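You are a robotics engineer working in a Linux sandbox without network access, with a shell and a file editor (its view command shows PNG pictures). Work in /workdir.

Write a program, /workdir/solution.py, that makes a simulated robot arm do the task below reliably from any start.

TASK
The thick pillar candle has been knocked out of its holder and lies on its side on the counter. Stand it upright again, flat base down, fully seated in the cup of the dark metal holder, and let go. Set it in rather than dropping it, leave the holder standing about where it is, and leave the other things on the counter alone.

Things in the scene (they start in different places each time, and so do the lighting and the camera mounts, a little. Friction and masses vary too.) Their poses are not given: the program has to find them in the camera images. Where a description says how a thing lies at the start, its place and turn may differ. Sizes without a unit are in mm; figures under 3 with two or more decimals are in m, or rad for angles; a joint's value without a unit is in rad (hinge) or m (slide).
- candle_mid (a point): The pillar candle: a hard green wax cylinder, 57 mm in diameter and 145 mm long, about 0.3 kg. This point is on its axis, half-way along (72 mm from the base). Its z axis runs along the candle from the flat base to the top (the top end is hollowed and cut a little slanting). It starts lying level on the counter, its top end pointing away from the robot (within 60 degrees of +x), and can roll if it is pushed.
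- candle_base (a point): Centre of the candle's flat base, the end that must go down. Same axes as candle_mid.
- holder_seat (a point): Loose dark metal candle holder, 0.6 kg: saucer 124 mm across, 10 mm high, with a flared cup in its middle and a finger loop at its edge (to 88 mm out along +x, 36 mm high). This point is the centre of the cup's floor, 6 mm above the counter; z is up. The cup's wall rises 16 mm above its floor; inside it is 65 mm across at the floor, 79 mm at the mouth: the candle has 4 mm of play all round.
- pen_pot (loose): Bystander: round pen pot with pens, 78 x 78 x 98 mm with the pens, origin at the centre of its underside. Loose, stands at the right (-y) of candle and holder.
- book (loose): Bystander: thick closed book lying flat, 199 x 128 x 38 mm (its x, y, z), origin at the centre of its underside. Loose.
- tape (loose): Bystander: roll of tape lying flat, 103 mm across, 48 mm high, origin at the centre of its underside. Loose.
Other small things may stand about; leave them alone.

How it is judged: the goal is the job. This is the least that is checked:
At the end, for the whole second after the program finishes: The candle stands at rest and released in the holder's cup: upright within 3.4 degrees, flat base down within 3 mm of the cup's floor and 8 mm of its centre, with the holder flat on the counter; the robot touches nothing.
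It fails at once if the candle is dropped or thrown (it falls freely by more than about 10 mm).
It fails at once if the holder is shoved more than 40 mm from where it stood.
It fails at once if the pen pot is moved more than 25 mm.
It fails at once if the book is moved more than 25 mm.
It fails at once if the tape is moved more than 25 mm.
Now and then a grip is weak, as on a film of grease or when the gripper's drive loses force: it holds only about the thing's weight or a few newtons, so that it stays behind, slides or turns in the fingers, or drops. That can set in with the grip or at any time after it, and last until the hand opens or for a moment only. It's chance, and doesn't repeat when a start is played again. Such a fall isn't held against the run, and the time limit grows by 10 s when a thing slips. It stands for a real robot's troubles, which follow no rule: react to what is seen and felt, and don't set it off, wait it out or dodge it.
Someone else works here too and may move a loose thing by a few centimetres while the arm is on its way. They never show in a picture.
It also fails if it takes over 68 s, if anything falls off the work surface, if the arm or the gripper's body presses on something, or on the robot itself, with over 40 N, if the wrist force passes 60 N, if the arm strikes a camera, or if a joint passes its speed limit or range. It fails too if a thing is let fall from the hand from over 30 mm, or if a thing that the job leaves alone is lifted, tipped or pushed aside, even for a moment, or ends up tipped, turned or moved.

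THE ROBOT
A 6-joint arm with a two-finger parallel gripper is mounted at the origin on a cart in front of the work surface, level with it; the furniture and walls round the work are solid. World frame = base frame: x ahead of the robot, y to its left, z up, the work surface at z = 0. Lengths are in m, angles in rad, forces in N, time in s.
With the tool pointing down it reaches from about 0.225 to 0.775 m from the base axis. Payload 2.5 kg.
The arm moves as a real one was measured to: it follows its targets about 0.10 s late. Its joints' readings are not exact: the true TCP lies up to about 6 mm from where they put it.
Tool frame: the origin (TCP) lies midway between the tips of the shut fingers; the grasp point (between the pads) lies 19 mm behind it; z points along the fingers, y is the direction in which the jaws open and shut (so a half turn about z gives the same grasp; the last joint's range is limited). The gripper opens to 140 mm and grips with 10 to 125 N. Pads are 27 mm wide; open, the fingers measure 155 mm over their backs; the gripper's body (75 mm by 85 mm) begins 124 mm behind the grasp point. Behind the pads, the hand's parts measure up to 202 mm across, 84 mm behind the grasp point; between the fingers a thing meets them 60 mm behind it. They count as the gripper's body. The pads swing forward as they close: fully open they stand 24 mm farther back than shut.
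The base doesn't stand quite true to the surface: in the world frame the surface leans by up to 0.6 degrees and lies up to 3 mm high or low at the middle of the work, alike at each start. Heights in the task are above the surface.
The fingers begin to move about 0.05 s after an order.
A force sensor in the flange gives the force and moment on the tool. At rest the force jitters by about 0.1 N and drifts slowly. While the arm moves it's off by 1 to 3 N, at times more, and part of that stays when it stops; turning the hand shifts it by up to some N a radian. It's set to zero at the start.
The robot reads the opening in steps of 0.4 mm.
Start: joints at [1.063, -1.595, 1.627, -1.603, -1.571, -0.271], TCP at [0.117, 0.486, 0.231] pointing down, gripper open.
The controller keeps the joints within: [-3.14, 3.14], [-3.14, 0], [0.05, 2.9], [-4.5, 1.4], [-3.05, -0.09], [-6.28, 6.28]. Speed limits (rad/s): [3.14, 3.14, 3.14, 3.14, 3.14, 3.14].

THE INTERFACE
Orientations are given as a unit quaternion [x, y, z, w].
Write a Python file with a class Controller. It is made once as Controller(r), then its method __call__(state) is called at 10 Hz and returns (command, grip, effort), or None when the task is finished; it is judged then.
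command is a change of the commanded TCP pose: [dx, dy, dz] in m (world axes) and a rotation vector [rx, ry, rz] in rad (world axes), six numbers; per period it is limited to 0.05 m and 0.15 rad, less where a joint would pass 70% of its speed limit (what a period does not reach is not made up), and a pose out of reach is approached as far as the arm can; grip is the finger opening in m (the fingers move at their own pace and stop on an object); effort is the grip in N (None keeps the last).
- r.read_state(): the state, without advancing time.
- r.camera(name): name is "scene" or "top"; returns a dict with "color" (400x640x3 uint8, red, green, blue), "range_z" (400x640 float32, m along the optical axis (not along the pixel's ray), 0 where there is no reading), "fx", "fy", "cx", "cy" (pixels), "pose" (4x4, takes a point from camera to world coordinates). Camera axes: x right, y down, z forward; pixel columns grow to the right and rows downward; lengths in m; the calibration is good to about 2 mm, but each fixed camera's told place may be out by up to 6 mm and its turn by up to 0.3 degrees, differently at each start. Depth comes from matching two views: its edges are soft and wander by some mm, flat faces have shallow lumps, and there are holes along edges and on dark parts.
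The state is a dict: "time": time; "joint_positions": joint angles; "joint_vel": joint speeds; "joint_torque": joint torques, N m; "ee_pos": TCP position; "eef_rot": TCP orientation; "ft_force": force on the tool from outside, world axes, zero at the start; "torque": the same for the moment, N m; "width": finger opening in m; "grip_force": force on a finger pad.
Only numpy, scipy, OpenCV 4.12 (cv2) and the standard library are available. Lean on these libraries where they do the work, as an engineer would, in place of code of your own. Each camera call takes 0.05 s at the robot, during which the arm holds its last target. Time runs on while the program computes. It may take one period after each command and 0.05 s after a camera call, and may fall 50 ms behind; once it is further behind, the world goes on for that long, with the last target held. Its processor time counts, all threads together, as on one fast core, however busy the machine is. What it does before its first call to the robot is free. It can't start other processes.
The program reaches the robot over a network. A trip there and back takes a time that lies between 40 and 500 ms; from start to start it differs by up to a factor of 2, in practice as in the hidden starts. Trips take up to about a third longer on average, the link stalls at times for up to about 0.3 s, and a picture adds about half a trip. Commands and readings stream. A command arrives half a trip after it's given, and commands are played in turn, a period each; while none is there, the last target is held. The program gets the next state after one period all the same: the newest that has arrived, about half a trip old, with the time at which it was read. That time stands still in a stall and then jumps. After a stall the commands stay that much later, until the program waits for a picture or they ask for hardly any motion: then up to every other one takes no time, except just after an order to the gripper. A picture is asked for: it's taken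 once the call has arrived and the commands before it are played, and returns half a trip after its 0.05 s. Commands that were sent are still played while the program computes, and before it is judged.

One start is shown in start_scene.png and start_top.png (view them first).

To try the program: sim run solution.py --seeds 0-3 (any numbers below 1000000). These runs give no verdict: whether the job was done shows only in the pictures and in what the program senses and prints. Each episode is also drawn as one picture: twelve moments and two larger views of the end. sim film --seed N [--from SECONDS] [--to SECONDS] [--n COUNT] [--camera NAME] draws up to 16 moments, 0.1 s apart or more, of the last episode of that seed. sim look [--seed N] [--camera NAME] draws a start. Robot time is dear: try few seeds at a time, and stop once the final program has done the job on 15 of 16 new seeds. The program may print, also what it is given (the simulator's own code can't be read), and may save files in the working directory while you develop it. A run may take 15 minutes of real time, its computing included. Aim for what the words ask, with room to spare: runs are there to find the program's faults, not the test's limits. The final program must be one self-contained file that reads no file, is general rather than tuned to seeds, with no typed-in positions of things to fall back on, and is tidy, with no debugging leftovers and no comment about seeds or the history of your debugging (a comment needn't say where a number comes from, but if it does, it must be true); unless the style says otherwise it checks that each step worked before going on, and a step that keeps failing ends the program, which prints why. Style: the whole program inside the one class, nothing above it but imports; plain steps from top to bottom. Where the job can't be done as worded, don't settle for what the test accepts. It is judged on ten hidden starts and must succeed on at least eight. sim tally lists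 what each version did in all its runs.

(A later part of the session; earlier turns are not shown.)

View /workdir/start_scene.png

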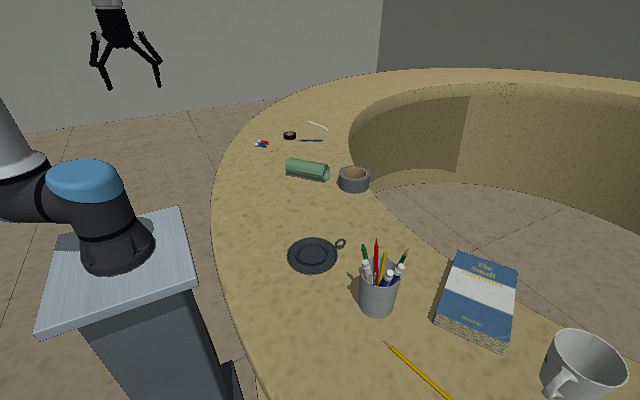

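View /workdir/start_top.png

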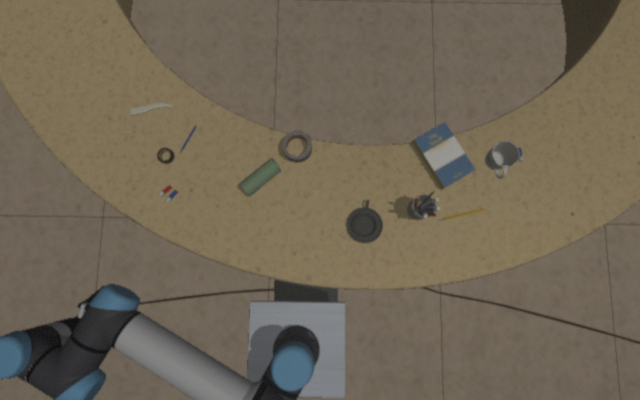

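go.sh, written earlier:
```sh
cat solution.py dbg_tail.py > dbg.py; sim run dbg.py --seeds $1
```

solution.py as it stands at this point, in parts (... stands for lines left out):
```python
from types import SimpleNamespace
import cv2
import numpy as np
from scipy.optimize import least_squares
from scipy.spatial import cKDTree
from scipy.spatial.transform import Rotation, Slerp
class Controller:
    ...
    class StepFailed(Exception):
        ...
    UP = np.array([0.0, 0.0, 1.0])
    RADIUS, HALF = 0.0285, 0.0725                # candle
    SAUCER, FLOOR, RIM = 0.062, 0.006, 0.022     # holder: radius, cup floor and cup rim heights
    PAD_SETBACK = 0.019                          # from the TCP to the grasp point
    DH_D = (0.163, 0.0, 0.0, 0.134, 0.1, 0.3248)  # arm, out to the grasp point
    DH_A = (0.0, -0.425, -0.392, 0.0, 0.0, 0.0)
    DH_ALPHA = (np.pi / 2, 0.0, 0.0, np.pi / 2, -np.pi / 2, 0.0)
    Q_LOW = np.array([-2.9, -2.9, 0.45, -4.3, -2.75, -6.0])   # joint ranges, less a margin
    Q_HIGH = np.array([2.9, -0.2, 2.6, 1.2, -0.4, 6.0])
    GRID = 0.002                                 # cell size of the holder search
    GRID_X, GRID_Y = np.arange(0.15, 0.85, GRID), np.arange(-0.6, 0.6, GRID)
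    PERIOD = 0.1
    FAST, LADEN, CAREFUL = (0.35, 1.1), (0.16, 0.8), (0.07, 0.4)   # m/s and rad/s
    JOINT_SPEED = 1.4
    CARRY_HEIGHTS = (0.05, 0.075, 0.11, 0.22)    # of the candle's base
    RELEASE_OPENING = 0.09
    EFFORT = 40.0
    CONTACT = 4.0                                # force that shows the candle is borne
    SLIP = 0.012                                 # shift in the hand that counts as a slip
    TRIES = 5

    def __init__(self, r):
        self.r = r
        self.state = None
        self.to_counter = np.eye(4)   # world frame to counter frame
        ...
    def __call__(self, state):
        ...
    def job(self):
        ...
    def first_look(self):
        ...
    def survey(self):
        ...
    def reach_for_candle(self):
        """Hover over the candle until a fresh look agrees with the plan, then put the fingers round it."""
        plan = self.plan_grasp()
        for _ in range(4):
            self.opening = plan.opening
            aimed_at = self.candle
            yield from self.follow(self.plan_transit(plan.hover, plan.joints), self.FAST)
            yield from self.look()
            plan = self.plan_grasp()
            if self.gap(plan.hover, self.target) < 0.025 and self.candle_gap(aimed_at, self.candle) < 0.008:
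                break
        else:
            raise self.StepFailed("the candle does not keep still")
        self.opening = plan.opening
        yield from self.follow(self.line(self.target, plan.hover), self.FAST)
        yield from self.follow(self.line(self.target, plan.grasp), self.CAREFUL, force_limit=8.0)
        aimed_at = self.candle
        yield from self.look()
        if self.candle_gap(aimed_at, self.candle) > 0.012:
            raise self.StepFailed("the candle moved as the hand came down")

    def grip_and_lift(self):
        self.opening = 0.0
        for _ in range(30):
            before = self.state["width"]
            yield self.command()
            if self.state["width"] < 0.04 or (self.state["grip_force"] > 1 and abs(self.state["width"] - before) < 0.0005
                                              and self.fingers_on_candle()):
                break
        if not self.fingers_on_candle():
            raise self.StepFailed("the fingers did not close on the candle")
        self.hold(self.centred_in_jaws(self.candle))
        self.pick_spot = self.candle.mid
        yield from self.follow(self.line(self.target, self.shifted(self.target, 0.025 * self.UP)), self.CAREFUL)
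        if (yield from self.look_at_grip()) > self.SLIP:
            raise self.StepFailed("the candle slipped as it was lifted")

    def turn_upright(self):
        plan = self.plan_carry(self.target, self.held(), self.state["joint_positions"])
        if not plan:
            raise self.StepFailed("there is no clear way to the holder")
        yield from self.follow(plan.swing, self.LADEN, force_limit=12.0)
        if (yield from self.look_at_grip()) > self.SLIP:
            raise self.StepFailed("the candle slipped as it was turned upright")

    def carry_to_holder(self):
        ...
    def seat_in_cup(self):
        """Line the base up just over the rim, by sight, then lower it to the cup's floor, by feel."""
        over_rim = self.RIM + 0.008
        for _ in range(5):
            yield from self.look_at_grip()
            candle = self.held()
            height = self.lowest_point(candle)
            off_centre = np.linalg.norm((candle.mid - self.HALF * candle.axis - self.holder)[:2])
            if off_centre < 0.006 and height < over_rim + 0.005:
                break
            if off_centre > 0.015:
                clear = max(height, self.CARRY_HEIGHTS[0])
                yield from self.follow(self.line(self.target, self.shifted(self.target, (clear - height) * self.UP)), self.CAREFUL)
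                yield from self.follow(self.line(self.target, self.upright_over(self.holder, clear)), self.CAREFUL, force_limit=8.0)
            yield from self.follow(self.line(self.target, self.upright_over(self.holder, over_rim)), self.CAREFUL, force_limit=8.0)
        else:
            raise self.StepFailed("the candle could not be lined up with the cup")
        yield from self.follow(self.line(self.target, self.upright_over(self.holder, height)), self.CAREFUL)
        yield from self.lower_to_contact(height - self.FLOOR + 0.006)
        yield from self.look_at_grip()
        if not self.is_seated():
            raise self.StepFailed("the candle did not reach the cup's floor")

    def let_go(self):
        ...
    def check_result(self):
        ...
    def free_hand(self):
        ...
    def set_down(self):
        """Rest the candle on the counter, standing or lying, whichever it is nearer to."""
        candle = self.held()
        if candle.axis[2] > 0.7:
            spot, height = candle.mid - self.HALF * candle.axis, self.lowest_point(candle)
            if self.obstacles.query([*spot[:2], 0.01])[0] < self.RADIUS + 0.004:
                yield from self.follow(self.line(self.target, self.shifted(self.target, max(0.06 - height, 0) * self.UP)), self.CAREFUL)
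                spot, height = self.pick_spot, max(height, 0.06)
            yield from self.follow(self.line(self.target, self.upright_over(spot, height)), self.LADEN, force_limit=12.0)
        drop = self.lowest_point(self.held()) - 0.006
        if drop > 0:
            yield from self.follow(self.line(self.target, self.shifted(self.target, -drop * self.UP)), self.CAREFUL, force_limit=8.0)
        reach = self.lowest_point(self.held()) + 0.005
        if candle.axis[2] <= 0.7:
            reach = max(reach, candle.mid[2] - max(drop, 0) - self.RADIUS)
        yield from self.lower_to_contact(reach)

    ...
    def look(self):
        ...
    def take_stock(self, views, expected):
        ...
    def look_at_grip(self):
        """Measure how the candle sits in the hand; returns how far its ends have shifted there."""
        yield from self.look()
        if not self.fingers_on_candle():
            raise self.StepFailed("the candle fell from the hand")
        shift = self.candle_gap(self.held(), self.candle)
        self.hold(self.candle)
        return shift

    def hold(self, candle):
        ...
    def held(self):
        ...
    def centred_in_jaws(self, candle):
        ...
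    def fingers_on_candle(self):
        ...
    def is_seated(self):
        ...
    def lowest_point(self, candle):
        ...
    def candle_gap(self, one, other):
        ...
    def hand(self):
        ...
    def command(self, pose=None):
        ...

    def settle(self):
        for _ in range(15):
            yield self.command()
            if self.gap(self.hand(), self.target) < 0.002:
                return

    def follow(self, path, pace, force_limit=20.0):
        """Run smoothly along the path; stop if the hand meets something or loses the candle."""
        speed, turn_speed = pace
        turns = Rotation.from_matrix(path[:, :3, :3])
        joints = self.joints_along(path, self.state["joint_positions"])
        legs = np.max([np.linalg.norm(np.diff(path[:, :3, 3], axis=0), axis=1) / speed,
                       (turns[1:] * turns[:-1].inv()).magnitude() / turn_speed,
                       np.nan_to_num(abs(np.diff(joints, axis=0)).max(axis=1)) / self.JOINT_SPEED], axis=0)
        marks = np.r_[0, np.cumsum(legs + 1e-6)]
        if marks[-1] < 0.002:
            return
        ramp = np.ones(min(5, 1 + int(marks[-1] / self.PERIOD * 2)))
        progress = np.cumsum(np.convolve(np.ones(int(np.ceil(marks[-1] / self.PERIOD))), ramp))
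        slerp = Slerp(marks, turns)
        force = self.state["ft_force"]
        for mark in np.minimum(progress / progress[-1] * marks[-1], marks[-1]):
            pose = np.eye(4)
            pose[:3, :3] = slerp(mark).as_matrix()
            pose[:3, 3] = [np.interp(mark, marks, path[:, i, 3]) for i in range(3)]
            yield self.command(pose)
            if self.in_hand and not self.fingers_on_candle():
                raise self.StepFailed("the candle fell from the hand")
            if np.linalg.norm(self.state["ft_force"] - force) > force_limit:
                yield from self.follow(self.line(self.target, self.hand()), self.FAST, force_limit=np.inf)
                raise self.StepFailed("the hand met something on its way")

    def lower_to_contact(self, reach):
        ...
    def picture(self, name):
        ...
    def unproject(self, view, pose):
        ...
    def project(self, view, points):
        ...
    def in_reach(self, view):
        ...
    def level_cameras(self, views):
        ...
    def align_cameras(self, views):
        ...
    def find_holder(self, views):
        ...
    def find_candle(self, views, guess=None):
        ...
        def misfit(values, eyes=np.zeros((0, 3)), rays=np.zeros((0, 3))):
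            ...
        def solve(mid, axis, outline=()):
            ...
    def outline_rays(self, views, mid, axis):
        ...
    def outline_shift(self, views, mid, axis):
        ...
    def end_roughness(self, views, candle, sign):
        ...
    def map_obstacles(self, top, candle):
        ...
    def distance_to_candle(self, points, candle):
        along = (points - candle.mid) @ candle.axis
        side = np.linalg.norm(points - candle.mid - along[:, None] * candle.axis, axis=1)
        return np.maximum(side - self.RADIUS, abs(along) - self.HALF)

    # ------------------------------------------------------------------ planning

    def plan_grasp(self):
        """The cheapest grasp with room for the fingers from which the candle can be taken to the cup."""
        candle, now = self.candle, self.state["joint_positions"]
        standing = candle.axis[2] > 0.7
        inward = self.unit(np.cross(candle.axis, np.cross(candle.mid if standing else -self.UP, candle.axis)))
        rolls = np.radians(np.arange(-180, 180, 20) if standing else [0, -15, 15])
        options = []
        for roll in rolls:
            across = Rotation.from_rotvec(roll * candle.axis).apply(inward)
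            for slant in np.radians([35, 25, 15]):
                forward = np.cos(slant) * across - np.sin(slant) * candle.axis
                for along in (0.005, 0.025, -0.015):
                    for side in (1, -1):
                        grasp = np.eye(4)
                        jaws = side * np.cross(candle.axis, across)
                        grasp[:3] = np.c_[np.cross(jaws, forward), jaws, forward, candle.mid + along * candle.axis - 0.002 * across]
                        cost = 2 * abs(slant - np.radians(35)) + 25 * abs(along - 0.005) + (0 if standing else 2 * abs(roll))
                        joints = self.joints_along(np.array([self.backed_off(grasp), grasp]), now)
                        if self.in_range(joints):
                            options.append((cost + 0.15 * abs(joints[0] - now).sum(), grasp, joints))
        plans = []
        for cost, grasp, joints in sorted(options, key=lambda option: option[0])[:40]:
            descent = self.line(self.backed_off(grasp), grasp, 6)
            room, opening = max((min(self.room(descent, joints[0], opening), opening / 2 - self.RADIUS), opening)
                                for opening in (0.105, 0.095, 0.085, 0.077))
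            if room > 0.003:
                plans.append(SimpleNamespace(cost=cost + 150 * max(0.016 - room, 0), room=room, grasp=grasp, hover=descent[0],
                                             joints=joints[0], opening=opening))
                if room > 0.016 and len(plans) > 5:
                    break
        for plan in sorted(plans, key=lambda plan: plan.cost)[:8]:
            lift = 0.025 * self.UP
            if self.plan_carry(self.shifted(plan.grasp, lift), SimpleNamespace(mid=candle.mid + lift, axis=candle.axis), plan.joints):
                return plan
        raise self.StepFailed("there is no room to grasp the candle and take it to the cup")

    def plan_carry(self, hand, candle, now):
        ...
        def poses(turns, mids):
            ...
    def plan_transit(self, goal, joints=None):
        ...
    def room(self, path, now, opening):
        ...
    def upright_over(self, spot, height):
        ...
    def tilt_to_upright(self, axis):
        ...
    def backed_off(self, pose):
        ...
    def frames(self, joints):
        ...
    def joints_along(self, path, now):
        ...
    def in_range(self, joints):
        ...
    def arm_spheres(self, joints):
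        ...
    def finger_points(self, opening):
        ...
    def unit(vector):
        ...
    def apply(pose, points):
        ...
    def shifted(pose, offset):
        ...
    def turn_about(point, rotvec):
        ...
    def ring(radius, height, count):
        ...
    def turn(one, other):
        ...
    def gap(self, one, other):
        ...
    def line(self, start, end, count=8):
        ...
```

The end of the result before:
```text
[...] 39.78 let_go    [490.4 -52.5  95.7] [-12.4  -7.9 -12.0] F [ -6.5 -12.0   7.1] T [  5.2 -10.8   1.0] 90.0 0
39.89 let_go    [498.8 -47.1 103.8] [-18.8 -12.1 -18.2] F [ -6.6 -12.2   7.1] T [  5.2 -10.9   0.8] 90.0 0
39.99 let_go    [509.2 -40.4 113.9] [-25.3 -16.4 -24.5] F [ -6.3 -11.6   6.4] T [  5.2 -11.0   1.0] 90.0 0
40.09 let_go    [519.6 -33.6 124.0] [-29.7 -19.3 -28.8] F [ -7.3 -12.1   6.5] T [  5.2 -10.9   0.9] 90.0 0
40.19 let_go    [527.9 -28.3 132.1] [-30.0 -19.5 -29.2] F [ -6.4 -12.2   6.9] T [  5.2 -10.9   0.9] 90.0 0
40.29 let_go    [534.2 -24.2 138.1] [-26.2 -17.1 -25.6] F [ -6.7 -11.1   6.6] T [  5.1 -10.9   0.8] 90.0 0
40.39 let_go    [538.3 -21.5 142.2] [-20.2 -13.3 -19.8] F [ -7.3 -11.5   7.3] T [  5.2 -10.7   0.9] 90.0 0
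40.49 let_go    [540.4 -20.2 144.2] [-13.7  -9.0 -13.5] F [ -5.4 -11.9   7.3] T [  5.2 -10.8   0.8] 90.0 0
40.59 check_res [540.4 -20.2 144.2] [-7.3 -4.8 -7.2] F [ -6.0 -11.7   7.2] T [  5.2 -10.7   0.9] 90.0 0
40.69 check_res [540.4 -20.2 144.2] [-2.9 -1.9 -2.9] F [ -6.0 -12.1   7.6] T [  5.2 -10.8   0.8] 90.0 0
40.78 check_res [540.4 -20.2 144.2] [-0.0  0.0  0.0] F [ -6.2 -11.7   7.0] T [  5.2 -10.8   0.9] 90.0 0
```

```bash
cd /workdir; cat > ed.py <<'E'
def edit(*pairs):
    s=open('solution.py').read()
    for a,b in pairs:
        assert s.count(a)==1,(s.count(a),a)
        s=s.replace(a,b)
    open('solution.py','w').write(s)
def method(name,text):
    import re
    s=open('solution.py').read()
    i=s.index(f'    def {name}(');m=re.search(r'\n\n    (def |# ---|@static)',s[i:]);j=i+m.start() if m else len(s)
    open('solution.py','w').write(s[:i]+text.strip('\n')+s[j:])
E
python3 - <<'E'
from ed import *
edit(("""        force = self.state["ft_force"]
        for mark""","""        forces = [self.state["ft_force"]]
        for mark"""),
("""            if np.linalg.norm(self.state["ft_force"] - force) > force_limit:
                yield from self.follow(self.line(self.target, self.hand()), self.FAST, force_limit=np.inf)
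""","""            forces.append(self.state["ft_force"])
            # The sensor's zero wanders as the hand turns, so only a quick change means contact.
            if np.linalg.norm(forces[-1] - np.mean(forces[-7:-1], axis=0)) > force_limit:
                yield from self.follow(self.line(self.target, self.hand(), 3), self.FAST, force_limit=np.inf)
"""),
("force_limit=20.0","force_limit=12.0"),
("plan.swing, self.LADEN, force_limit=12.0","plan.swing, self.LADEN"),
("height)), self.LADEN, force_limit=12.0","height)), self.LADEN"),
("def plan_grasp(self):","def plan_grasp(self, previous=None):"),
("""                        joints = self.joints_along(np.array([self.backed_off(grasp)""","""                        if previous:
                            cost += min(20 * self.gap(grasp, previous.grasp), 1.0)
                        joints = self.joints_along(np.array([self.backed_off(grasp)"""),
("""            plan = self.plan_grasp()
            if""","""            plan = self.plan_grasp(plan)
            if"""),
("self.lower_to_contact(height - self.FLOOR + 0.006)","self.lower_to_contact(height - self.FLOOR)"),
("reach = self.lowest_point(self.held()) + 0.005","reach = self.lowest_point(self.held())"),
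("EFFORT = 40.0","EFFORT = 30.0"),
("""        shift = self.candle_gap(self.held(), self.candle)
        self.hold(self.candle)
        return shift
""","""        before = self.in_hand
        self.hold(self.candle)
        slide = np.linalg.norm((self.in_hand.mid - before.mid)[::2])
        turn = abs(np.cross(before.axis, self.in_hand.axis)[1])
        return slide > self.SLIDE or turn > self.TURN
"""),
("returns how far its ends have shifted there","returns whether it has slid or turned between the pads"),
("    SLIP = 0.012                                 # shift in the hand that counts as a slip","    SLIDE, TURN = 0.014, 0.14                    # what counts as a slip in the hand"),
("""self.CAREFUL)
        if (yield from self.look_at_grip()) > self.SLIP:""","""self.CAREFUL)
        if (yield from self.look_at_grip()):"""),
("(yield from self.look_at_grip()) > self.SLIP:","(yield from self.look_at_grip()):"),
)
method('lower_to_contact','''
    def lower_to_contact(self, expected):
        """Creep down, yielding to sideways pushes, until the candle is borne or is well past the expected drop."""
        yield from self.settle()
        yield self.command()
        unloaded = self.state["ft_force"]
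        landing = self.target[2, 3] - expected
        for _ in range(int(expected / 0.0006) + 40):
            push = self.state["ft_force"] - unloaded
            sideways = np.linalg.norm(push[:2])
            step = np.zeros(3)
            if sideways > 2.0 + 0.25 * push[2]:
                step[:2] = 0.0004 * push[:2] / sideways
            elif push[2] > self.CONTACT:
                break
            if self.target[2, 3] < landing - 0.007:
                break
            stride = 0.001 if self.target[2, 3] > landing + 0.003 else 0.0005
            # The target never runs far ahead of the last reading, however late that is.
            if push[2] < self.CONTACT and self.hand()[2, 3] - self.target[2, 3] < 4 * stride:
                step[2] = -stride
            yield self.command(self.shifted(self.target, step))
        yield self.command(self.shifted(self.target, (self.hand()[2, 3] - self.target[2, 3]) * self.UP))
''')
E
sh go.sh 1-6
```

```text
seed 1: stopped at 62.16 s: the program stopped with an error, or used up its computing time (62.16 s, 3.02 s of it while the program computed)
  peaks (forces smoothed over 0.04 s; joint_speed as a share of its limit): {'wrist_N': 20.2, 'joint_speed': 0.29}
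  printed:
    Traceback (most recent call last):
      File "/workdir/dbg.py", line 834, in __call__
        _p.dump((s.log,s.shots),open(f'/workdir/data/r{k}.pkl','wb'))
        ~~~~~~~^^^^^^^^^^^^^^^^^^^^^^^^^^^^^^^^^^^^^^^^^^^^^^^^^^^^^^
    OSError: [Errno 27] File too large
        0.0 H[363.5 230.4] C[541.7 -93.3  27.4] ax[70.8 70.6  1.5] seen 2.7 w139.9 gf0 [0.013, None]
    0.0 > reach_for_candle
        4.1 H[363.5 230.7] C[542.2 -92.4  27.2] ax[70.1 71.3  0.7] seen 2.4 w105.1 gf0 d[ 0.6  0.9 -0.2] gap 1.6 [0.013, None]
        7.0 H[363.8 230.6] C[541.3 -93.   27.9] ax[70.3 71.1  0.6] seen 2.0 w105.1 gf0 d[-0.9 -0.6  0.8] gap 1.5 [0.012, None]
    7.0 > grip_and_lift
        9.1 H[363.6 230.7] C[541.1 -93.9  52.6] ax[70.9 70.5  1.6] seen 2.0 w55.9 gf30 d[-0.2 -1.  -0.3] gap 1.7 inhand [-4.7  0.3  5.2] [0.014, None]
    9.1 > turn_upright
        13.4 H[363.7 230.6] C[543.2 -93.3 115. ] ax[ -1.4   0.6 100. ] seen 2.2 w55.9 gf30 d[ 2.1  0.6 -7.5] gap 8.1 [None, 0.122]
    13.4 > carry_to_holder
    16.6 > seat_in_cup
        17.3 H[363.5 230.4] C[365.  231.4 127. ] ax[ -1.4   0.4 100. ] seen 1.9 w55.9 gf30 d[1.3 0.9 4.5] gap 5.1 [None, None]
        18.9 H[363.6 230.7] C[363.5 230.4 100.8] ax[  0.8  -0.9 100. ] seen 1.8 w55.9 gf30 d[-0.  -0.1 -1.7] gap 2.0 [None, None]
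    19.1 > lower_to_contact
        23.2 H[363.8 231.7] C[364.  231.3  71.6] ax[ -0.  -0. 100.] seen 1.7 w55.9 gf31 d[ 0.4  0.6 -5. ] gap 5.0 [None, 0.111]
    Try 1 failed at 23.2 s: the candle did not reach the cup's floor.
    23.2 > free_hand
        24.0 H[363.9 231.5] C[364.3 232.1  71. ] ax[  0.2  -1.4 100. ] seen 1.7 w55.9 gf31 d[ 0.3  0.8 -0.5] gap 1.9 [None, 0.117]
    24.0 > set_down
    24.2 > lower_to_contact
    24.9 > let_go
    26.4 > survey
        27.1 H[362.6 231.3] C[363.8 233.1  71.1] ax[ -1.2   1.1 100. ] seen 2.1 w90.0 gf0 d[-0.5  1.   0. ] gap 3.2 [None, 0.127]
    27.1 > reach_for_candle
        28.3 H[363.1 231.6] C[363.6 232.6  71.6] ax[ -0.9   2.3 100. ] seen 2.1 w105.1 gf0 d[-0.3 -0.5  0.5] gap 1.6 [None, 0.101]
        30.5 H[363.4 230.6] C[363.5 232.9  71.5] ax[ -1.6   1.1 100. ] seen 1.3 w105.1 gf0 d[-0.1  0.3 -0.1] gap 1.3 [None, 0.094]
        33.5 H[363.1 230.3] C[363.5 233.8  71.4] ax[-2.3  2.3 99.9] seen 1.3 w105.1 gf0 d[ 0.   0.9 -0.1] gap 1.9 [None, 0.131]
    33.5 > grip_and_lift
        35.7 H[363.2 230.6] C[361.6 234.3 101.3] ax[-2.3  4.7 99.9] seen 1.4 w54.8 gf31 d[-1.9  0.4  4.9] gap 6.2 inhand [1.4 2.1 2.4] [None, None]
    35.7 > turn_upright
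        37.2 H[363.4 231. ] C[362.8 234.2 118. ] ax[  1.5  -2.2 100. ] seen 1.7 w54.8 gf31 d[ 1.1 -0.1 -4.5] gap 5.3 [None, 0.324]
    37.2 > carry_to_holder
    37.5 > seat_in_cup
        38.2 H[363.2 231.3] C[363.5 231.  122.8] ax[ -0.6   0.1 100. ] seen 1.7 w54.8 gf31 d[ 0.1 -0.1  0.3] gap 0.7 [None, 0.249]
        39.7 H[363.3 231. ] C[363.4 231.8 103.9] ax[  0.   -0.5 100. ] seen 1.7 w54.8 gf31 d[0.2 0.5 1.4] gap 1.6 [None, 0.359]
    39.9 > lower_to_contact
        45.1 H[363.1 230.9] C[363.2 230.5  69.5] ax[  1.    0.4 100. ] seen 1.6 w54.8 gf32 d[-0.1 -0.5 -4. ] gap 4.1 [None, 0.191]
    Try 2 failed at 45.1 s: the candle did not reach the cup's floor.
    45.1 > free_hand
        45.9 H[363.1 230.9] C[363.3 230.6  69.4] ax[  0.7  -0.4 100. ] seen 1.6 w54.8 gf32 d[ 0.1  0.  -0.1] gap 0.7 [None, 0.18]
    45.9 > set_down
    46.2 > lower_to_contact
    46.8 > let_go
    48.3 > survey
        49.0 H[363.1 231. ] C[362.4 232.   69.2] ax[ -0.8   0.8 100. ] seen 1.7 w90.0 gf0 d[-0.8  1.5 -0.2] gap 3.0 [None, 0.327]
    49.0 > reach_for_candle
        50.2 H[363.5 230.8] C[362.3 231.6  69.9] ax[ -0.5   1.1 100. ] seen 2.1 w105.1 gf0 d[-0.1 -0.4  0.8] gap 1.0 [None, 0.214]
        53.0 H[363.6 230.8] C[362.1 231.7  70.3] ax[ -1.3   0.  100. ] seen 2.0 w105.1 gf0 d[-0.2  0.   0.4] gap 1.1 [None, 0.29]
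    53.0 > grip_and_lift
        55.2 H[363.8 231.3] C[361.5 231.1  99.8] ax[ -1.2   2.3 100. ] seen 2.0 w55.2 gf31 d[-0.6 -0.6  4.5] gap 5.1 inhand [1.6 0.3 2.5] [None, 0.295]
    55.2 > turn_upright
        56.5 H[363.6 231.2] C[361.1 232.  123.1] ax[ -0.1  -0.3 100. ] seen 2.0 w55.2 gf31 d[-0.4  0.9  0.6] gap 1.3 [None, 0.309]
    56.5 > carry_to_holder
    56.7 > seat_in_cup
        57.4 H[363.7 231.4] C[363.4 230.5 120.9] ax[ -0.1  -0.9 100. ] seen 2.0 w55.2 gf31 d[-0.2 -0.7 -1.6] gap 2.1 [None, 0.339]
        58.8 H[363.6 231. ] C[364.2 232.  101.5] ax[  0.4  -0.3 100. ] seen 2.0 w55.2 gf31 d[ 0.5  0.7 -1. ] gap 1.4 [None, 0.303]
    59.0 > lower_to_contact
    log 3 t 62.0833
seed 2: stopped at 62.82 s: the program stopped with an error, or used up its computing time (62.82 s, 3.13 s of it while the program computed)
  peaks (forces smoothed over 0.04 s; joint_speed as a share of its limit): {'wrist_N': 22.82, 'joint_speed': 0.36}; upsets: ['candle was moved 19 mm at 2.2 s']
  printed:
    Traceback (most recent call last):
      File "/workdir/dbg.py", line 834, in __call__
        _p.dump((s.log,s.shots),open(f'/workdir/data/r{k}.pkl','wb'))
        ~~~~~~~^^^^^^^^^^^^^^^^^^^^^^^^^^^^^^^^^^^^^^^^^^^^^^^^^^^^^^
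    OSError: [Errno 27] File too large
        0.0 H[ 444.8 -126.4] C[454.7 136.6  27.8] ax[ 84.6 -53.3   0.5] seen 2.6 w139.9 gf0 [None, None]
    0.0 > reach_for_candle
        3.8 H[ 445.2 -126. ] C[471.7 127.   27.9] ax[ 84.4 -53.7   0.8] seen 2.5 w105.1 gf0 d[17.  -9.6  0.2] gap 19.5 [None, None]
        5.7 H[ 445.6 -126.1] C[471.9 127.7  27.9] ax[ 82.1 -57.1   1.9] seen 1.4 w105.1 gf0 d[ 0.2  0.6 -0. ] gap 3.7 [None, None]
        8.8 H[ 445.1 -126.1] C[471.1 127.4  28.6] ax[ 84.2 -53.9   0.1] seen 1.1 w105.1 gf0 d[-0.8 -0.2  0.7] gap 4.0 [None, None]
    8.8 > grip_and_lift
        11.1 H[ 445.2 -126. ] C[472.5 131.2  53.9] ax[ 81.5 -57.9  -0.3] seen 1.1 w55.2 gf30 d[1.4 3.8 0.4] gap 4.7 inhand [13.3 -3.2 -2.6] [None, None]
    11.1 > turn_upright
        16.0 H[ 444.6 -125.5] C[468.4 129.5 296.9] ax[ -0.7  -0.4 100. ] seen 2.8 w55.2 gf31 d[-4.1 -1.6  4.4] gap 6.7 [None, None]
    16.0 > carry_to_holder
    Try 1 failed at 16.0 s: there is no clear way to the holder.
    16.0 > free_hand
        16.9 H[ 444.6 -125.6] C[468.5 129.5 291.3] ax[ -0.7  -1.1 100. ] seen 2.7 w55.2 gf31 d[ 0.1 -0.1 -5.6] gap 5.6 [None, None]
    16.9 > set_down
    20.6 > lower_to_contact
    23.5 > let_go
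    25.0 > survey
        25.9 H[ 444.8 -126.4] C[472.4 129.1  62.6] ax[ -0.8   0.3 100. ] seen 1.7 w90.0 gf0 d[   3.9   -0.4 -228.7] gap 228.7 [None, 0.109]
    25.9 > reach_for_candle
        27.9 H[ 444.9 -125.6] C[472.1 129.   63.7] ax[ -0.9   1.1 100. ] seen 1.4 w105.1 gf0 d[-0.3 -0.1  1.1] gap 1.3 [None, 0.309]
        30.9 H[ 445.4 -126. ] C[471.8 129.3  62.8] ax[ -1.7   0.1 100. ] seen 1.4 w105.1 gf0 d[-0.3  0.2 -0.8] gap 1.3 [None, 0.27]
    30.9 > grip_and_lift
        33.2 H[ 445.4 -126.1] C[471.9 129.   95.8] ax[ -1.3   1.  100. ] seen 1.3 w55.2 gf30 d[ 0.  -0.3  8. ] gap 8.0 inhand [3.  0.  0.6] [None, None]
    33.2 > turn_upright
        34.7 H[ 445.5 -126.1] C[472.1 129.5 119.8] ax[ -0.9  -2.2 100. ] seen 1.4 w55.2 gf30 d[ 0.2  0.5 -2.7] gap 3.5 [None, 0.269]
    34.7 > carry_to_holder
    36.9 > seat_in_cup
        37.8 H[ 444.8 -126.7] C[ 443.7 -126.6  119.1] ax[  1.9  -1.2 100. ] seen 2.1 w55.2 gf30 d[-1.8 -0.5 -3.4] gap 4.6 [None, 0.295]
        39.4 H[ 444.9 -126.7] C[ 445.1 -126.5  102.7] ax[  0.2   0.7 100. ] seen 1.9 w55.2 gf30 d[0.2 0.2 0.2] gap 0.8 [None, 0.284]
    39.5 > lower_to_contact
        44.8 H[ 445.  -126.8] C[ 444.8 -127.1   69.2] ax[  0.3   1.5 100. ] seen 1.8 w55.2 gf31 d[-0.1 -0.4 -3.1] gap 3.4 [None, 0.282]
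    Try 2 failed at 44.8 s: the candle did not reach the cup's floor.
    44.8 > free_hand
        45.7 H[ 444.9 -126.8] C[ 444.9 -127.2   69.9] ax[ -0.2   1.4 100. ] seen 1.9 w55.2 gf31 d[ 0.1 -0.1  0.7] gap 0.9 [None, 0.279]
    45.7 > set_down
    45.8 > lower_to_contact
    46.6 > let_go
    48.1 > survey
        49.1 H[ 445.3 -126.9] C[ 444.7 -127.1   67.7] ax[ -0.4   0.  100. ] seen 2.1 w90.0 gf0 d[-0.1  0.1 -2.2] gap 2.5 [None, 0.324]
    49.1 > reach_for_candle
        51.4 H[ 444.5 -126.6] C[ 444.7 -127.1   69.1] ax[ -1.1  -0.4 100. ] seen 2.5 w105.1 gf0 d[-0.1  0.   1.4] gap 1.5 [None, 0.295]
        54.5 H[ 445.1 -126.4] C[ 444.4 -127.5   68.8] ax[  0.4   3.  100. ] seen 2.5 w105.1 gf0 d[-0.3 -0.4 -0.3] gap 3.1 [None, 0.274]
        57.6 H[ 445.4 -126.7] C[ 444.5 -127.6   70.2] ax[ -0.8   1.6 100. ] seen 2.6 w105.1 gf0 d[ 0.  -0.1  1.4] gap 1.9 [None, 0.287]
    57.6 > grip_and_lift
        59.9 H[ 445.4 -126.8] C[ 445.5 -129.2   94.9] ax[-3.7  1.1 99.9] seen 2.6 w54.1 gf33 d[ 1.1 -1.6 -0.3] gap 3.3 inhand [-1.9 -2.   4.2] [None, 0.308]
    59.9 > turn_upright
        61.5 H[ 445.2 -127.2] C[ 445.2 -129.5  121.8] ax[ -0.6  -0.4 100. ] seen 2.9 w54.1 gf33 d[-0.3 -0.3 -0.7] gap 1.2 [None, 0.262]
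    61.5 > carry_to_holder
    61.7 > seat_in_cup
        62.5 H[ 445.2 -127.1] C[ 445.  -127.   121.1] ax[ -0.4  -1.  100. ] seen 2.9 w54.1 gf33 d[-0.2  0.2 -1.4] gap 1.6 [None, 0.274]
    log 2 t 62.725
seed 3: ran (26.73 s, 1.05 s of it while the program computed)
  peaks (forces smoothed over 0.04 s; joint_speed as a share of its limit): {'wrist_N': 6.76, 'joint_speed': 0.29}; upsets: ['candle was moved 25 mm at 2.9 s']
  printed:
        0.0 H[506.3 175.4] C[ 526.2 -160.5   27.8] ax[92.4 38.2  1.3] seen 3.0 w139.9 gf0 [0.018, None]
    0.0 > reach_for_candle
        4.2 H[506.3 175.4] C[ 513.6 -137.9   26.6] ax[92.2 38.8  1.1] seen 1.9 w105.1 gf0 d[-12.6  22.5  -1.2] gap 26.3 [0.028, None]
        5.2 H[506.3 175.4] C[ 514.9 -137.3   26.5] ax[92.8 37.3  0.9] seen 1.9 w105.1 gf0 d[ 1.3  0.6 -0.1] gap 1.9 [0.016, None]
        8.1 H[506.3 175.5] C[ 513.4 -138.5   27.4] ax[92.4 38.1  2. ] seen 1.9 w105.1 gf0 d[-1.5 -1.2  0.9] gap 2.6 [0.026, None]
    8.1 > grip_and_lift
        10.2 H[506.3 175.5] C[ 513.5 -141.2   52.3] ax[93.  36.6  3.4] seen 1.6 w55.9 gf30 d[ 0.1 -2.7 -0.1] gap 3.3 inhand [-5.7  3.1  5.4] [0.026, None]
    10.2 > turn_upright
        14.2 H[504.8 175.1] C[ 521.3 -142.2  120.7] ax[ 1.1 -3.3 99.9] seen 2.6 w55.9 gf31 d[ 7.7 -1.  -1.8] gap 9.4 [None, 0.202]
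    14.2 > carry_to_holder
    16.8 > seat_in_cup
        17.4 H[505.9 175.2] C[503.7 174.4 121.8] ax[  0.3  -0.9 100. ] seen 1.7 w55.9 gf31 d[-1.1 -0.7 -0.7] gap 1.8 [None, 0.169]
        18.8 H[505.9 175.7] C[506.2 175.1 101.7] ax[ -0.1   0.4 100. ] seen 1.7 w55.9 gf31 d[ 0.4 -0.1 -0.8] gap 1.0 [None, 0.135]
    18.9 > lower_to_contact
        23.1 H[506.  175.6] C[506.2 176.1  77.6] ax[ -0.5  -0.5 100. ] seen 1.6 w55.9 gf31 d[0.4 0.4 1.9] gap 2.1 [None, 0.151]
    23.1 > let_go
    24.6 > check_result
        25.3 H[506.4 175.4] C[506.5 175.2  76.3] ax[  1.2  -2.6 100. ] seen 1.8 w90.0 gf0 d[ 0.3 -0.9 -1.3] gap 3.2 [None, 0.146]
    Done: the candle stands in its holder.
    log 1 t 24.8
seed 4: stopped at 62.08 s: the program stopped with an error, or used up its computing time (62.08 s, 2.99 s of it while the program computed)
  peaks (forces smoothed over 0.04 s; joint_speed as a share of its limit): {'wrist_N': 16.25, 'joint_speed': 0.44}
  printed:
    Traceback (most recent call last):
      File "/workdir/dbg.py", line 834, in __call__
        _p.dump((s.log,s.shots),open(f'/workdir/data/r{k}.pkl','wb'))
        ~~~~~~~^^^^^^^^^^^^^^^^^^^^^^^^^^^^^^^^^^^^^^^^^^^^^^^^^^^^^^
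    OSError: [Errno 27] File too large
        0.0 H[ 420.3 -234.9] C[517.7 108.8  27.6] ax[ 87.6 -48.2   0.5] seen 2.3 w139.9 gf0 [None, None]
    0.0 > reach_for_candle
        4.0 H[ 420.2 -234.8] C[517.4 108.9  28. ] ax[ 87.4 -48.6   0.6] seen 2.4 w105.1 gf0 d[-0.4  0.1  0.3] gap 0.7 [None, None]
        6.8 H[ 420.3 -234.8] C[518.2 108.4  29.1] ax[ 86.9 -49.4   3.1] seen 2.0 w105.1 gf0 d[ 0.8 -0.5  1.2] gap 3.2 [None, None]
    6.8 > grip_and_lift
        8.9 H[ 420.3 -234.8] C[517.3 108.   53.8] ax[ 86.1 -50.8   1.3] seen 2.1 w55.9 gf30 d[-0.9 -0.4 -0.3] gap 3.2 inhand [-3.1  0.9  3.6] [None, None]
    8.9 > turn_upright
        12.2 H[ 420.2 -234.8] C[516.3 110.  125.3] ax[ 2.9  3.3 99.9] seen 1.5 w55.9 gf31 d[-1.   2.1  2.8] gap 5.3 [None, 0.144]
    12.2 > carry_to_holder
    15.2 > seat_in_cup
        16.0 H[ 420.3 -235.3] C[ 417.6 -236.   143.2] ax[-3.3 -2.1 99.9] seen 3.7 w55.9 gf31 d[-2.6 -1.2 -4.3] gap 7.2 [None, 0.172]
        17.7 H[ 420.4 -234.9] C[ 420.7 -235.7  102.3] ax[  0.6  -0.2 100. ] seen 3.4 w55.9 gf31 d[ 0.4 -0.4 -0.2] gap 1.1 [None, 0.16]
    17.9 > lower_to_contact
        22.7 H[ 420.3 -234.9] C[ 420.5 -235.5   72.5] ax[  0.1   1.3 100. ] seen 3.2 w55.9 gf31 d[ 0.1 -0.6 -1.4] gap 2.1 [None, 0.145]
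    Try 1 failed at 22.7 s: the candle did not reach the cup's floor.
    22.7 > free_hand
        23.5 H[ 420.3 -234.9] C[ 420.8 -235.    72.8] ax[ -0.7   0.5 100. ] seen 3.3 w55.9 gf31 d[0.3 0.5 0.3] gap 1.4 [None, 0.146]
    23.5 > set_down
    23.7 > lower_to_contact
    24.4 > let_go
    25.9 > survey
        26.6 H[ 420.2 -235.4] C[ 419.9 -236.5   71.9] ax[ -0.3  -0.7 100. ] seen 3.3 w90.0 gf0 d[-0.9 -1.4 -0.9] gap 2.5 [None, 0.144]
    26.6 > reach_for_candle
        29.3 H[ 420.2 -235.3] C[ 420.3 -236.8   71.2] ax[ -2.   -0.7 100. ] seen 3.3 w105.1 gf0 d[ 0.5 -0.4 -0.7] gap 1.8 [None, 0.145]
        32.2 H[ 420.4 -234.8] C[ 420.3 -236.9   71.8] ax[ -1.   -0.2 100. ] seen 3.4 w105.1 gf0 d[-0.  -0.1  0.5] gap 1.0 [None, 0.147]
    32.2 > grip_and_lift
        34.5 H[ 420.7 -235.1] C[ 418.8 -236.1   98.9] ax[ -2.1  -0.7 100. ] seen 3.5 w55.2 gf30 d[-1.5  0.8  2.1] gap 3.0 inhand [-0.5  1.6  3.3] [None, 0.173]
    34.5 > turn_upright
        35.8 H[ 420.9 -235.4] C[ 418.6 -236.3  122.2] ax[  0.3   0.2 100. ] seen 3.7 w55.2 gf30 d[-0.2 -0.2 -0.3] gap 0.7 [None, 0.166]
    35.8 > carry_to_holder
    36.0 > seat_in_cup
        36.7 H[ 420.9 -235.4] C[ 421.2 -234.9  122.7] ax[ -1.4  -0.5 100. ] seen 3.7 w55.2 gf30 d[0.2 0.5 0.2] gap 1.5 [None, 0.18]
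        38.4 H[ 420.8 -235.2] C[ 420.7 -235.8  103.5] ax[  1.7   1.8 100. ] seen 3.6 w55.2 gf30 d[-0.1 -0.4  1. ] gap 2.4 [None, 0.171]
    38.7 > lower_to_contact
        43.3 H[ 420.7 -235. ] C[ 421.2 -235.4   72.1] ax[ -1.1  -1.2 100. ] seen 3.3 w55.2 gf30 d[ 0.4 -0.2 -3.2] gap 3.4 [None, 0.145]
    Try 2 failed at 43.3 s: the candle did not reach the cup's floor.
    43.3 > free_hand
        44.1 H[ 420.7 -235. ] C[ 421.2 -235.4   72.2] ax[ -0.5  -0.8 100. ] seen 3.4 w55.2 gf30 d[ 0. -0.  0.] gap 0.5 [None, 0.144]
    44.1 > set_down
    44.3 > lower_to_contact
    44.9 > let_go
    46.4 > survey
        47.1 H[ 420.2 -235.4] C[ 421.2 -234.9   71.2] ax[ -0.8  -0.2 100. ] seen 3.3 w90.0 gf0 d[ 0.1  0.4 -1. ] gap 1.4 [None, 0.142]
    47.1 > reach_for_candle
        48.1 H[ 420.2 -235.3] C[ 421.1 -234.8   71.9] ax[ -0.9  -1.3 100. ] seen 3.3 w105.1 gf0 d[-0.1  0.2  0.8] gap 1.3 [None, 0.143]
        50.9 H[ 420.5 -234.7] C[ 420.9 -235.3   69.8] ax[ -0.1   1.3 100. ] seen 3.4 w105.1 gf0 d[-0.2 -0.5 -2.2] gap 3.3 [None, 0.144]
    50.9 > grip_and_lift
        53.1 H[ 420.7 -235.1] C[ 419.  -234.    99.3] ax[ -2.4   0.6 100. ] seen 3.5 w54.8 gf31 d[-1.9  1.2  4.6] gap 6.2 inhand [-0.6  2.1  3.7] [None, 0.174]
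    53.1 > turn_upright
        54.4 H[ 420.9 -235.4] C[ 419.4 -234.4  122.2] ax[  0.1  -1.1 100. ] seen 3.7 w54.8 gf31 d[ 0.4 -0.3 -0.3] gap 1.3 [None, 0.166]
    54.4 > carry_to_holder
    54.6 > seat_in_cup
        55.4 H[ 420.7 -235.4] C[ 420.9 -235.2  121.8] ax[ -0.6  -0.3 100. ] seen 3.7 w54.8 gf31 d[ 0.   0.3 -0.7] gap 1.0 [None, 0.169]
        56.9 H[ 420.8 -235.2] C[ 420.4 -235.7  103.5] ax[  0.2   0.3 100. ] seen 3.5 w54.8 gf31 d[-0.3 -0.3  1. ] gap 1.3 [None, 0.161]
    57.1 > lower_to_contact
        61.8 H[ 420.6 -235. ] C[ 421.4 -235.6   71.7] ax[  0.5   0.3 100. ] seen 3.4 w54.8 gf31 d[ 0.6 -0.5 -3.3] gap 3.4 [None, 0.143]
    Try 3 failed at 61.8 s: the candle did not reach the cup's floor.
    61.8 > free_hand
    log 4 t 62.0083
seed 5: stopped at 62.06 s: the program stopped with an error, or used up its computing time (62.06 s, 2.31 s of it while the program computed)
  peaks (forces smoothed over 0.04 s; joint_speed as a share of its limit): {'wrist_N': 19.43, 'joint_speed': 0.45}
  printed:
    Traceback (most recent call last):
      File "/workdir/dbg.py", line 834, in __call__
        _p.dump((s.log,s.shots),open(f'/workdir/data/r{k}.pkl','wb'))
        ~~~~~~~^^^^^^^^^^^^^^^^^^^^^^^^^^^^^^^^^^^^^^^^^^^^^^^^^^^^^^
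    OSError: [Errno 27] File too large
        0.0 H[421.7  97.1] C[ 587.1 -266.    28.4] ax[ 98.8 -15.5   2.3] seen 2.5 w139.9 gf0 [None, None]
    0.0 > reach_for_candle
        4.7 H[421.3  96.6] C[ 584.1 -265.5   28.7] ax[ 99.  -14.1   0.6] seen 2.4 w105.1 gf0 d[-3.   0.4  0.2] gap 3.5 [None, None]
        7.4 H[421.4  96.7] C[ 587.4 -265.7   28. ] ax[ 99.1 -13.7  -0. ] seen 2.1 w105.1 gf0 d[ 3.4 -0.1 -0.7] gap 3.6 [None, None]
    7.4 > grip_and_lift
        9.3 H[421.4  96.7] C[ 587.8 -268.5   52.9] ax[ 99.1 -13.2   1.1] seen 2.5 w55.9 gf30 d[ 0.3 -2.9 -0.1] gap 3.6 inhand [0.3 2.5 3. ] [0.063, None]
    9.3 > turn_upright
        14.0 H[420.3  97.5] C[ 590.8 -272.4  174.1] ax[-3.1  1.7 99.9] seen 3.7 w55.9 gf30 d[ 3.  -3.9 -8.4] gap 11.1 [None, 0.207]
    14.0 > carry_to_holder
    17.5 > seat_in_cup
        18.1 H[422.4  98.3] C[420.1  97.6 184.1] ax[  0.7   0.2 100. ] seen 2.5 w55.9 gf30 d[-0.2  0.1  1.6] gap 1.7 [None, None]
        20.3 H[422.   97.5] C[422.6  98.6 100.8] ax[ -1.6  -1.4 100. ] seen 2.2 w55.9 gf30 d[ 0.2  0.3 -1.7] gap 2.5 [None, 0.227]
    20.6 > lower_to_contact
        24.9 H[422.   97.3] C[422.4  97.6  74.1] ax[  0.4   0.3 100. ] seen 2.2 w55.9 gf31 d[ 0.4  0.1 -0.1] gap 0.7 [None, 0.231]
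    24.9 > let_go
    26.3 > check_result
        26.9 H[422.1  97.3] C[421.   96.7  71.2] ax[ -1.9   0.1 100. ] seen 2.1 w90.0 gf0 d[-1.5 -0.8 -2.9] gap 4.4 [None, 0.179]
    Try 1 failed at 26.9 s: the candle is not seated after letting go.
    26.9 > free_hand
    27.1 > let_go
    28.2 > survey
        28.8 H[422.   97.3] C[420.7  96.7  70.6] ax[ -0.9   2.  100. ] seen 2.1 w90.0 gf0 d[-0.2 -0.  -0.6] gap 1.8 [None, 0.188]
    28.8 > reach_for_candle
        31.3 H[420.3  97. ] C[420.5  96.   69.2] ax[ -0.8   0.  100. ] seen 1.5 w105.1 gf0 d[-0.2 -0.7 -1.3] gap 2.5 [None, 0.163]
        33.9 H[420.2  96. ] C[420.9  96.6  70.8] ax[ -1.3  -1.8 100. ] seen 1.6 w105.1 gf0 d[0.4 0.6 1.6] gap 2.6 [None, 0.263]
    33.9 > grip_and_lift
        35.8 H[420.3  95.9] C[421.4  94.6  99.8] ax[ -1.9  -1.7 100. ] seen 1.6 w56.3 gf30 d[ 0.5 -2.   4.1] gap 5.1 inhand [ 1.3 -1.5  0.8] [None, None]
    35.8 > turn_upright
        37.1 H[420.1  95.4] C[421.2  94.6 123.5] ax[ -0.5  -1.  100. ] seen 1.7 w56.3 gf30 d[-0.2 -0.   1. ] gap 1.4 [None, None]
    37.1 > carry_to_holder
    37.2 > seat_in_cup
        37.9 H[420.1  95.8] C[420.   95.  122.3] ax[ 0.9  3.2 99.9] seen 1.6 w56.3 gf30 d[-0.1 -0.4 -0.2] gap 2.9 [None, None]
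        39.1 H[420.4  96. ] C[420.3  96.  101.9] ax[  0.1  -1.6 100. ] seen 1.6 w56.3 gf30 d[ 0.2  0.3 -0.6] gap 1.6 [None, 0.196]
    39.3 > lower_to_contact
        43.5 H[420.3  96. ] C[420.4  95.9  69.4] ax[  1.6   0.5 100. ] seen 1.5 w56.3 gf30 d[-0.  -0.1 -5.9] gap 6.1 [None, 0.297]
    Try 2 failed at 43.5 s: the candle did not reach the cup's floor.
    43.5 > free_hand
        44.2 H[420.5  96.2] C[420.3  95.9  70.9] ax[  0.9   0.8 100. ] seen 1.5 w56.3 gf30 d[-0.1  0.   1.5] gap 1.6 [None, 0.282]
    44.2 > set_down
    44.4 > lower_to_contact
    45.0 > let_go
    46.4 > survey
        47.0 H[420.3  96.7] C[419.1  94.6  71. ] ax[ -1.2  -0.4 100. ] seen 1.5 w90.0 gf0 d[-1.2 -1.4  0.1] gap 3.5 [None, 0.161]
    47.0 > reach_for_candle
        49.3 H[421.8  97.4] C[419.3  94.8  70.8] ax[ -1.3  -0.9 100. ] seen 2.1 w105.1 gf0 d[ 0.2  0.3 -0.2] gap 0.7 [None, 0.185]
        51.9 H[421.7  96.9] C[418.9  93.9  71.2] ax[ -0.6  -0.7 100. ] seen 1.6 w105.1 gf0 d[-0.3 -1.   0.4] gap 1.4 [None, 0.191]
    51.9 > grip_and_lift
        53.8 H[422.2  97. ] C[417.5  93.4 100.4] ax[ -0.5  -1.8 100. ] seen 1.8 w54.8 gf32 d[-1.4 -0.5  4.3] gap 4.7 inhand [ 1.  -2.2  1.9] [None, None]
    53.8 > turn_upright
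        55.6 H[421.8  97.1] C[417.7  92.8 123.2] ax[ -0.   -0.5 100. ] seen 2.0 w54.8 gf32 d[ 0.2 -0.6  0.7] gap 1.2 [None, 0.153]
    55.6 > carry_to_holder
    55.7 > seat_in_cup
        56.3 H[421.9  97.1] C[422.1  97.7 122.2] ax[ -0.2   1.1 100. ] seen 2.0 w54.8 gf32 d[ 0.3  0.6 -0.3] gap 1.5 [None, 0.148]
        57.6 H[421.8  97.1] C[421.8  96.5 102.7] ax[  0.7  -1.5 100. ] seen 1.9 w54.8 gf32 d[-0.2 -0.6  0.2] gap 1.7 [None, 0.165]
    57.7 > lower_to_contact
        61.9 H[421.8  97.2] C[421.7  97.6  75.6] ax[  1.5   1.5 100. ] seen 1.8 w54.8 gf32 d[-0.1  0.5 -0.7] gap 2.0 [None, 0.184]
    61.9 > let_go
    log 5 t 62.0083
seed 6: ran (41.81 s, 1.8 s of it while the program computed)
  peaks (forces smoothed over 0.04 s; joint_speed as a share of its limit): {'wrist_N': 17.12, 'joint_speed': 0.61}
  printed:
        0.0 H[ 568.5 -235.4] C[587.1 140.   27.9] ax[ 83.6 -54.8   0.9] seen 2.3 w139.9 gf0 [None, None]
    0.0 > reach_for_candle
        4.3 H[ 568.5 -235.3] C[588.9 140.2  27.2] ax[ 83.7 -54.8   0.2] seen 2.3 w105.1 gf0 d[ 1.8  0.2 -0.7] gap 2.2 [None, None]
        6.2 H[ 568.5 -235.4] C[589.6 138.7  27.7] ax[ 83.  -55.8   1.1] seen 2.1 w105.1 gf0 d[ 0.6 -1.5  0.5] gap 2.5 [None, None]
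        9.3 H[ 568.6 -235.3] C[589.5 138.9  27.7] ax[ 82.7 -56.3   1.4] seen 1.1 w105.1 gf0 d[-0.   0.2  0. ] gap 0.6 [None, None]
    9.3 > grip_and_lift
        11.6 H[ 568.5 -235.4] C[588.7 140.2  52.6] ax[ 82.6 -56.4   1.1] seen 1.1 w55.6 gf30 d[-0.8  1.3 -0.1] gap 1.8 inhand [-5.8 -0.8  3.6] [None, None]
    11.6 > turn_upright
        16.2 H[ 568.5 -235.3] C[588.1 133.1 291.2] ax[ -2.3  -2.  100. ] seen 2.4 w55.6 gf30 d[-0.6 -7.1 -1.3] gap 9.0 [None, None]
    16.2 > carry_to_holder
    Try 1 failed at 16.2 s: there is no clear way to the holder.
    16.2 > free_hand
        17.3 H[ 568.6 -235.3] C[588.1 133.2 291.1] ax[-2.5 -2.5 99.9] seen 2.4 w55.6 gf30 d[-0.1  0.1 -0.1] gap 0.4 [None, None]
    17.3 > set_down
    21.0 > lower_to_contact
    24.1 > let_go
    25.6 > survey
        26.6 H[ 568.5 -235.4] C[588.4 134.7  65.4] ax[-3.1 -1.3 99.9] seen 1.6 w90.0 gf0 d[   0.3    1.5 -225.7] gap 225.7 [None, 0.153]
    26.6 > reach_for_candle
    Try 2 failed at 26.6 s: there is no clear way for the hand.
    26.6 > free_hand
    26.9 > let_go
    28.2 > survey
        30.4 H[ 568.5 -235.4] C[588.8 134.7  68. ] ax[-3.3 -2.2 99.9] seen 1.6 w105.1 gf0 d[ 0.4 -0.   2.6] gap 2.8 [None, 0.156]
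    30.4 > reach_for_candle
    Try 3 failed at 30.4 s: there is no clear way for the hand.
    30.4 > free_hand
    32.0 > let_go
    33.1 > survey
        35.3 H[ 568.6 -235.3] C[588.7 135.   65.5] ax[-3.4 -2.4 99.9] seen 1.5 w105.1 gf0 d[-0.1  0.3 -2.5] gap 2.5 [None, 0.151]
    35.3 > reach_for_candle
    Try 4 failed at 35.3 s: there is no clear way for the hand.
    35.3 > free_hand
    37.0 > let_go
    38.1 > survey
        40.2 H[ 568.5 -235.4] C[589.  135.5  64.5] ax[-3.4 -2.7 99.9] seen 1.5 w105.1 gf0 d[ 0.3  0.5 -1. ] gap 1.3 [None, 0.158]
    40.2 > reach_for_candle
    Try 5 failed at 40.2 s: there is no clear way for the hand.
    Stopped after 5 tries: there is no clear way for the hand.
    log 6 t 39.55
seed 1 drawn, picture: /workdir/pics/film_13_1.png
seed 2 drawn, picture: /workdir/pics/film_13_2.png
seed 3 drawn, picture: /workdir/pics/film_13_3.png
seed 4 drawn, picture: /workdir/pics/film_13_4.png
seed 5 drawn, picture: /workdir/pics/film_13_5.png
seed 6 drawn, picture: /workdir/pics/film_13_6.png
6 run
```

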